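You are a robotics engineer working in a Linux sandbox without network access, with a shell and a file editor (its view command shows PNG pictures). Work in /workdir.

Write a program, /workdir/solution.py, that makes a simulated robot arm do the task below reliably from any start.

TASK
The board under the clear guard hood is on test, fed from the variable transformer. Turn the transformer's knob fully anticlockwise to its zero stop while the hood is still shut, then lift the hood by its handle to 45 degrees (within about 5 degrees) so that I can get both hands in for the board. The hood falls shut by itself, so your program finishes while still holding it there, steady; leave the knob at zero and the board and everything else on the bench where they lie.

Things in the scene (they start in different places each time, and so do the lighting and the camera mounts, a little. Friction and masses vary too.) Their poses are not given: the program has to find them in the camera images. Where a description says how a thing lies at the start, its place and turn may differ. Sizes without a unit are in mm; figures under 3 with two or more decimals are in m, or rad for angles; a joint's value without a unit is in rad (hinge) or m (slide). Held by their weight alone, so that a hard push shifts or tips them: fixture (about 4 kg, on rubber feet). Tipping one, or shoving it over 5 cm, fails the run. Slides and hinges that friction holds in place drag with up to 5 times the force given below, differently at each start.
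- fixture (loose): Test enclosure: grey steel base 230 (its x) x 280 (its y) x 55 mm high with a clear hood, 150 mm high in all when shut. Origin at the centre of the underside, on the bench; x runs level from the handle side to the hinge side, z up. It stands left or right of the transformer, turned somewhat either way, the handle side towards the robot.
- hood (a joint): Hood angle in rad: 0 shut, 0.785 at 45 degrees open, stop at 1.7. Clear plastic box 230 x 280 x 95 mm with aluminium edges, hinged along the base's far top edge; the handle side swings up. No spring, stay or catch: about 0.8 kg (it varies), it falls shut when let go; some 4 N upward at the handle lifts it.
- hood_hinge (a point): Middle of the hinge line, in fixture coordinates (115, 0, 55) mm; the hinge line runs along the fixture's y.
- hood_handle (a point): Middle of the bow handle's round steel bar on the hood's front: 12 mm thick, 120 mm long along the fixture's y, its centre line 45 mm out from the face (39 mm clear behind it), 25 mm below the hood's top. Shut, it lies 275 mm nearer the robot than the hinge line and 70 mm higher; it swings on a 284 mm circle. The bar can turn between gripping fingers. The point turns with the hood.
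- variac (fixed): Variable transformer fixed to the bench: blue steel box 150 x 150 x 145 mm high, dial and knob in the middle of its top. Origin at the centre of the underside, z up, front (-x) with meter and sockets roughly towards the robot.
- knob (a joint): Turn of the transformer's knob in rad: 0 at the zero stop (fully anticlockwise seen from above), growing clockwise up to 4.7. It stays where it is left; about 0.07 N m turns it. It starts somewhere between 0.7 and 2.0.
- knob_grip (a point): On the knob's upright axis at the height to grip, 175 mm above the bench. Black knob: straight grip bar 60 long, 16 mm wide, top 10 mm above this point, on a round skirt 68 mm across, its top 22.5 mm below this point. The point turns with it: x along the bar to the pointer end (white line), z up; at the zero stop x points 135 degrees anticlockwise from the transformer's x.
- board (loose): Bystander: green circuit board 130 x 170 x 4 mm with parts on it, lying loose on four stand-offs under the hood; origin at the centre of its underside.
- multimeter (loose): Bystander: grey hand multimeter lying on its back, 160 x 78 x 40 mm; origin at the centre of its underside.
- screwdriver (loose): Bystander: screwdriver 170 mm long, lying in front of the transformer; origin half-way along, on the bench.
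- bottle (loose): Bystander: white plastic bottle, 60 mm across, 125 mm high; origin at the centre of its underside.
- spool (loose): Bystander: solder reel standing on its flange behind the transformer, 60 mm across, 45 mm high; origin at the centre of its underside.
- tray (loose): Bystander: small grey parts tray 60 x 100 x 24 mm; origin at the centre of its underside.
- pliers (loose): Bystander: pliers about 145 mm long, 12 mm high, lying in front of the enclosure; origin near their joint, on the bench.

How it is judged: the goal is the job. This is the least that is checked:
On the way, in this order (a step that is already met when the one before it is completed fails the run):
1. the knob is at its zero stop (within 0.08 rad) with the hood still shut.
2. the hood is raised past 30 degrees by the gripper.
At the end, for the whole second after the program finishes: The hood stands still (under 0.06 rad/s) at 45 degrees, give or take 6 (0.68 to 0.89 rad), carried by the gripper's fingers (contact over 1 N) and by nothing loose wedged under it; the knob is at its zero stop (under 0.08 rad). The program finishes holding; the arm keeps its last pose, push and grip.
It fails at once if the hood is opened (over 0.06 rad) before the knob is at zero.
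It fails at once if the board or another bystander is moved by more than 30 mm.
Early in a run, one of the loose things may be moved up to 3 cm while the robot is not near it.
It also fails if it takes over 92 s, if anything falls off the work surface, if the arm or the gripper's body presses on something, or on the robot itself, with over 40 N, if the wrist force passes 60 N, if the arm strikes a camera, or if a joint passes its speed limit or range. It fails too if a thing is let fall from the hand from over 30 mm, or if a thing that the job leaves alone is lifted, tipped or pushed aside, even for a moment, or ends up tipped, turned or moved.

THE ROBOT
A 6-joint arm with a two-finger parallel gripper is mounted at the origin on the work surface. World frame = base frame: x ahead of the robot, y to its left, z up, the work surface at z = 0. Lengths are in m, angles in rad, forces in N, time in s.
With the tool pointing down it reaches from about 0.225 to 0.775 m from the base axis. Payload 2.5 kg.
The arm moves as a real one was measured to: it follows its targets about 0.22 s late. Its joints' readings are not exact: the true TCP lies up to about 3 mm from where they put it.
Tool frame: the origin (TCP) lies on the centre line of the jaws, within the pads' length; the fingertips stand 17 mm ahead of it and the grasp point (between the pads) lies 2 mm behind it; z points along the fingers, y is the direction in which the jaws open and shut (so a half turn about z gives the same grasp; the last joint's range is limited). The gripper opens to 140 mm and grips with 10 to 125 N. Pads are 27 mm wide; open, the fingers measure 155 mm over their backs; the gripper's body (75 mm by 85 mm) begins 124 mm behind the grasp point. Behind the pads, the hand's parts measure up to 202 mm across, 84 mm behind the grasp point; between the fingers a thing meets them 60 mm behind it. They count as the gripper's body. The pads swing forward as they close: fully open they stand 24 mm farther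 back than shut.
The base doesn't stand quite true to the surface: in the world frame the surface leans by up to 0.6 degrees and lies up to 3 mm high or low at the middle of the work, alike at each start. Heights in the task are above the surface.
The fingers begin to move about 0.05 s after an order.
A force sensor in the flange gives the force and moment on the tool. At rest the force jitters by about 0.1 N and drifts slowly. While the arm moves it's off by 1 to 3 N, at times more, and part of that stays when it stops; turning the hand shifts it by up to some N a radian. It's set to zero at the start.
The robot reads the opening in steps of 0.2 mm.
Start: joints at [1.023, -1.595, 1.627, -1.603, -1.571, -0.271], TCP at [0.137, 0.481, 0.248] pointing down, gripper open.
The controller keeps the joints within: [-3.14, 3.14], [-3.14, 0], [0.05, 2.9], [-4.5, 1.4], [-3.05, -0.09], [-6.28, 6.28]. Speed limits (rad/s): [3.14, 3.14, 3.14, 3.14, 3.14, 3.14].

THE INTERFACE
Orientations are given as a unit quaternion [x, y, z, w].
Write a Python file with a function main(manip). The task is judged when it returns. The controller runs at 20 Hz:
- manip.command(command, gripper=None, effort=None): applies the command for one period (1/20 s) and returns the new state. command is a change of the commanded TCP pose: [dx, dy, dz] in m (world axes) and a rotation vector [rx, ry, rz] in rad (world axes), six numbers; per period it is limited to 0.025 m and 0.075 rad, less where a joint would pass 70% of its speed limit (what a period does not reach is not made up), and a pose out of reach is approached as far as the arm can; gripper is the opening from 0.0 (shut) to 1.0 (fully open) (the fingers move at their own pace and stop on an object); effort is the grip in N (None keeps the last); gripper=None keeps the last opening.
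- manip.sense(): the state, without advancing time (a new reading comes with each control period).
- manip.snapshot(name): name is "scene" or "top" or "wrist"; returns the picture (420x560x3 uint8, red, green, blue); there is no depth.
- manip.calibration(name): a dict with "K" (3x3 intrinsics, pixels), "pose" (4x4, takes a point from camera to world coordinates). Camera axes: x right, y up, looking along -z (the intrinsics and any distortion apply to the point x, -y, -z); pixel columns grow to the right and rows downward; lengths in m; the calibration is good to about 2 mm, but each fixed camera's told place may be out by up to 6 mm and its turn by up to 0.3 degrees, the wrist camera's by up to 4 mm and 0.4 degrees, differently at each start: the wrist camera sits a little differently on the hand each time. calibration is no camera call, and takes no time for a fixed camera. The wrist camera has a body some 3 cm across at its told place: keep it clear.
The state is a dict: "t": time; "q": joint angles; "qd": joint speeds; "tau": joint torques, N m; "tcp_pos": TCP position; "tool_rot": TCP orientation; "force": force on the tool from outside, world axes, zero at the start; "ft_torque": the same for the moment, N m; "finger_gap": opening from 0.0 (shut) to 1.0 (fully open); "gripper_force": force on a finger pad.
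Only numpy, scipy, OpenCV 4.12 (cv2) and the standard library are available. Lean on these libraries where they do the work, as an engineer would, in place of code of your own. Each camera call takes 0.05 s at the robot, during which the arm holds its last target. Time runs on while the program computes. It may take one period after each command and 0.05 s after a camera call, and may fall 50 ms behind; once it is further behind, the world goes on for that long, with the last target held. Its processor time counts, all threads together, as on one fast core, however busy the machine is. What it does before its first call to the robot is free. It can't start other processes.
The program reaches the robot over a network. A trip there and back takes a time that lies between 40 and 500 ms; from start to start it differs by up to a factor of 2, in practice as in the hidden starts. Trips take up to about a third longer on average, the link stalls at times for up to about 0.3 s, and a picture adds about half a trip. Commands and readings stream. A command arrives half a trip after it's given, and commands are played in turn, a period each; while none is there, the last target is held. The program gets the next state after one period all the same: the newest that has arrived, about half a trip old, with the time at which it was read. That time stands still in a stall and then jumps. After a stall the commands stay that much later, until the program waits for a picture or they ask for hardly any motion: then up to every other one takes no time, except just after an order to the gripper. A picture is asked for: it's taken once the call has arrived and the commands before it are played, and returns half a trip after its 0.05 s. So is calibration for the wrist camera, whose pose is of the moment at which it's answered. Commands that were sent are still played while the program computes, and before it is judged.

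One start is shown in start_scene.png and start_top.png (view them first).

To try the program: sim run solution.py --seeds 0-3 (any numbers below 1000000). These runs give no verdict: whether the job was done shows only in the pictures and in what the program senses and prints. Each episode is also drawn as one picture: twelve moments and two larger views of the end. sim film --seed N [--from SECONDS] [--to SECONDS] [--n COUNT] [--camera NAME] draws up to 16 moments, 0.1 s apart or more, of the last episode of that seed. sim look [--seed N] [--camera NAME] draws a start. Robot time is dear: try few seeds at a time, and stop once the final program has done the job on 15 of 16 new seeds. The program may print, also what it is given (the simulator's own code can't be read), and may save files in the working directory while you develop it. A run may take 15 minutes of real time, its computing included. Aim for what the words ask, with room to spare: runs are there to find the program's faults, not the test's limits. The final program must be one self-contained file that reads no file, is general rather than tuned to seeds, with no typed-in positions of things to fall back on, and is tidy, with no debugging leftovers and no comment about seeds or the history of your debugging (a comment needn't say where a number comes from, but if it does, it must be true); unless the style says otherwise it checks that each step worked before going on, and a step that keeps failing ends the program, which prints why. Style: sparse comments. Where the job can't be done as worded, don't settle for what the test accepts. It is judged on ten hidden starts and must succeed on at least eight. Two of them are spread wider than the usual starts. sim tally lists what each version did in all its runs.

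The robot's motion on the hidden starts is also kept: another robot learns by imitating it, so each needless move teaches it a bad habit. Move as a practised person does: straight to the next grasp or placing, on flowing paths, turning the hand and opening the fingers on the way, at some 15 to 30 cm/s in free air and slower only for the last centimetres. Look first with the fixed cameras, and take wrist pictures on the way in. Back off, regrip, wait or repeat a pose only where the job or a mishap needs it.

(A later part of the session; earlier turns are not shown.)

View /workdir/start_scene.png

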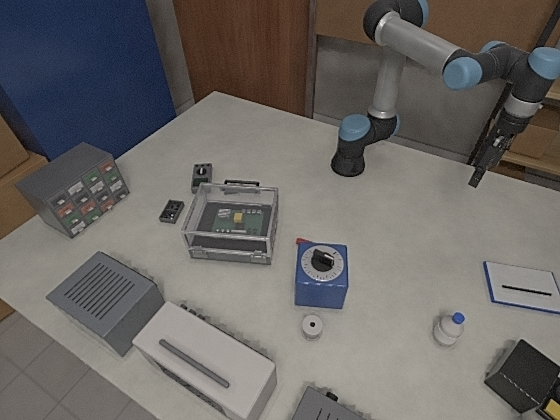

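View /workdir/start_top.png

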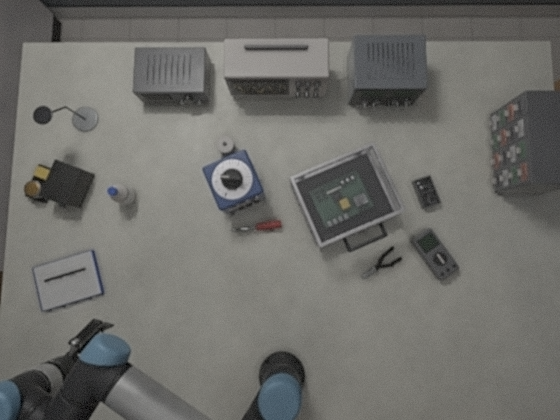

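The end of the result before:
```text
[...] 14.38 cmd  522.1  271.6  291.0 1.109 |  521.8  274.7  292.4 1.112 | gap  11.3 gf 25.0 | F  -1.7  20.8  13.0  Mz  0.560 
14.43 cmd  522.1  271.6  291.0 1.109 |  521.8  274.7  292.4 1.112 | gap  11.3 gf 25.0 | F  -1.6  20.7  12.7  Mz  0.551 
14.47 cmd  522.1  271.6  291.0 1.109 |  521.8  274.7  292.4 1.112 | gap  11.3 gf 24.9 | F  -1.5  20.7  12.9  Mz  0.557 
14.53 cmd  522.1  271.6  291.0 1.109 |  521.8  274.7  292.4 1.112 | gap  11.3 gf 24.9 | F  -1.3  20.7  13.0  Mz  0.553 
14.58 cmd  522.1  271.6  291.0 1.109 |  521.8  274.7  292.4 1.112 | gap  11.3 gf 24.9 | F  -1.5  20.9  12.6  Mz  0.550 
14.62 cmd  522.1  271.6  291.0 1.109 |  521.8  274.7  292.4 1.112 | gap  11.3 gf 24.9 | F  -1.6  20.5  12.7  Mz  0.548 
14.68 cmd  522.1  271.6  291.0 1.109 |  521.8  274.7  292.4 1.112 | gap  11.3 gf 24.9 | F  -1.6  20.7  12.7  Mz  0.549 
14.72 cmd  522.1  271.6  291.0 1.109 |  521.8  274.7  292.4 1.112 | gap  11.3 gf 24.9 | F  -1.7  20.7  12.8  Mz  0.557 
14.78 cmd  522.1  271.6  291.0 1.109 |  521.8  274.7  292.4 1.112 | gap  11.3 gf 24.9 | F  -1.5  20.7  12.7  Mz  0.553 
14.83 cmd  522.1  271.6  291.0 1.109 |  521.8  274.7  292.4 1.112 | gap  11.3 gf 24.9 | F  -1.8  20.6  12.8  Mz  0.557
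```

View /workdir/pics/film_17_0.png

```bash
cd /workdir/dev; cat > w.py <<'E'
import sys,pickle,cv2,numpy as np
rows=[]
for s in sys.argv[1:]:
    d=pickle.load(open(f"/workdir/data/r{s}.pkl","rb"))
    w=[p["img"] for p in d["pics"] if p["name"]=="wrist"]
    rows.append(np.hstack([w[1][:,100:480],w[2][:,100:480],w[3][:,100:480],w[-1][:,100:480],d["pics"][-2]["img"][:,80:500]]))
cv2.imwrite("/workdir/pics/r.png",np.vstack(rows)[:,:,::-1])
E
python3 w.py 0
```

View /workdir/pics/r.png

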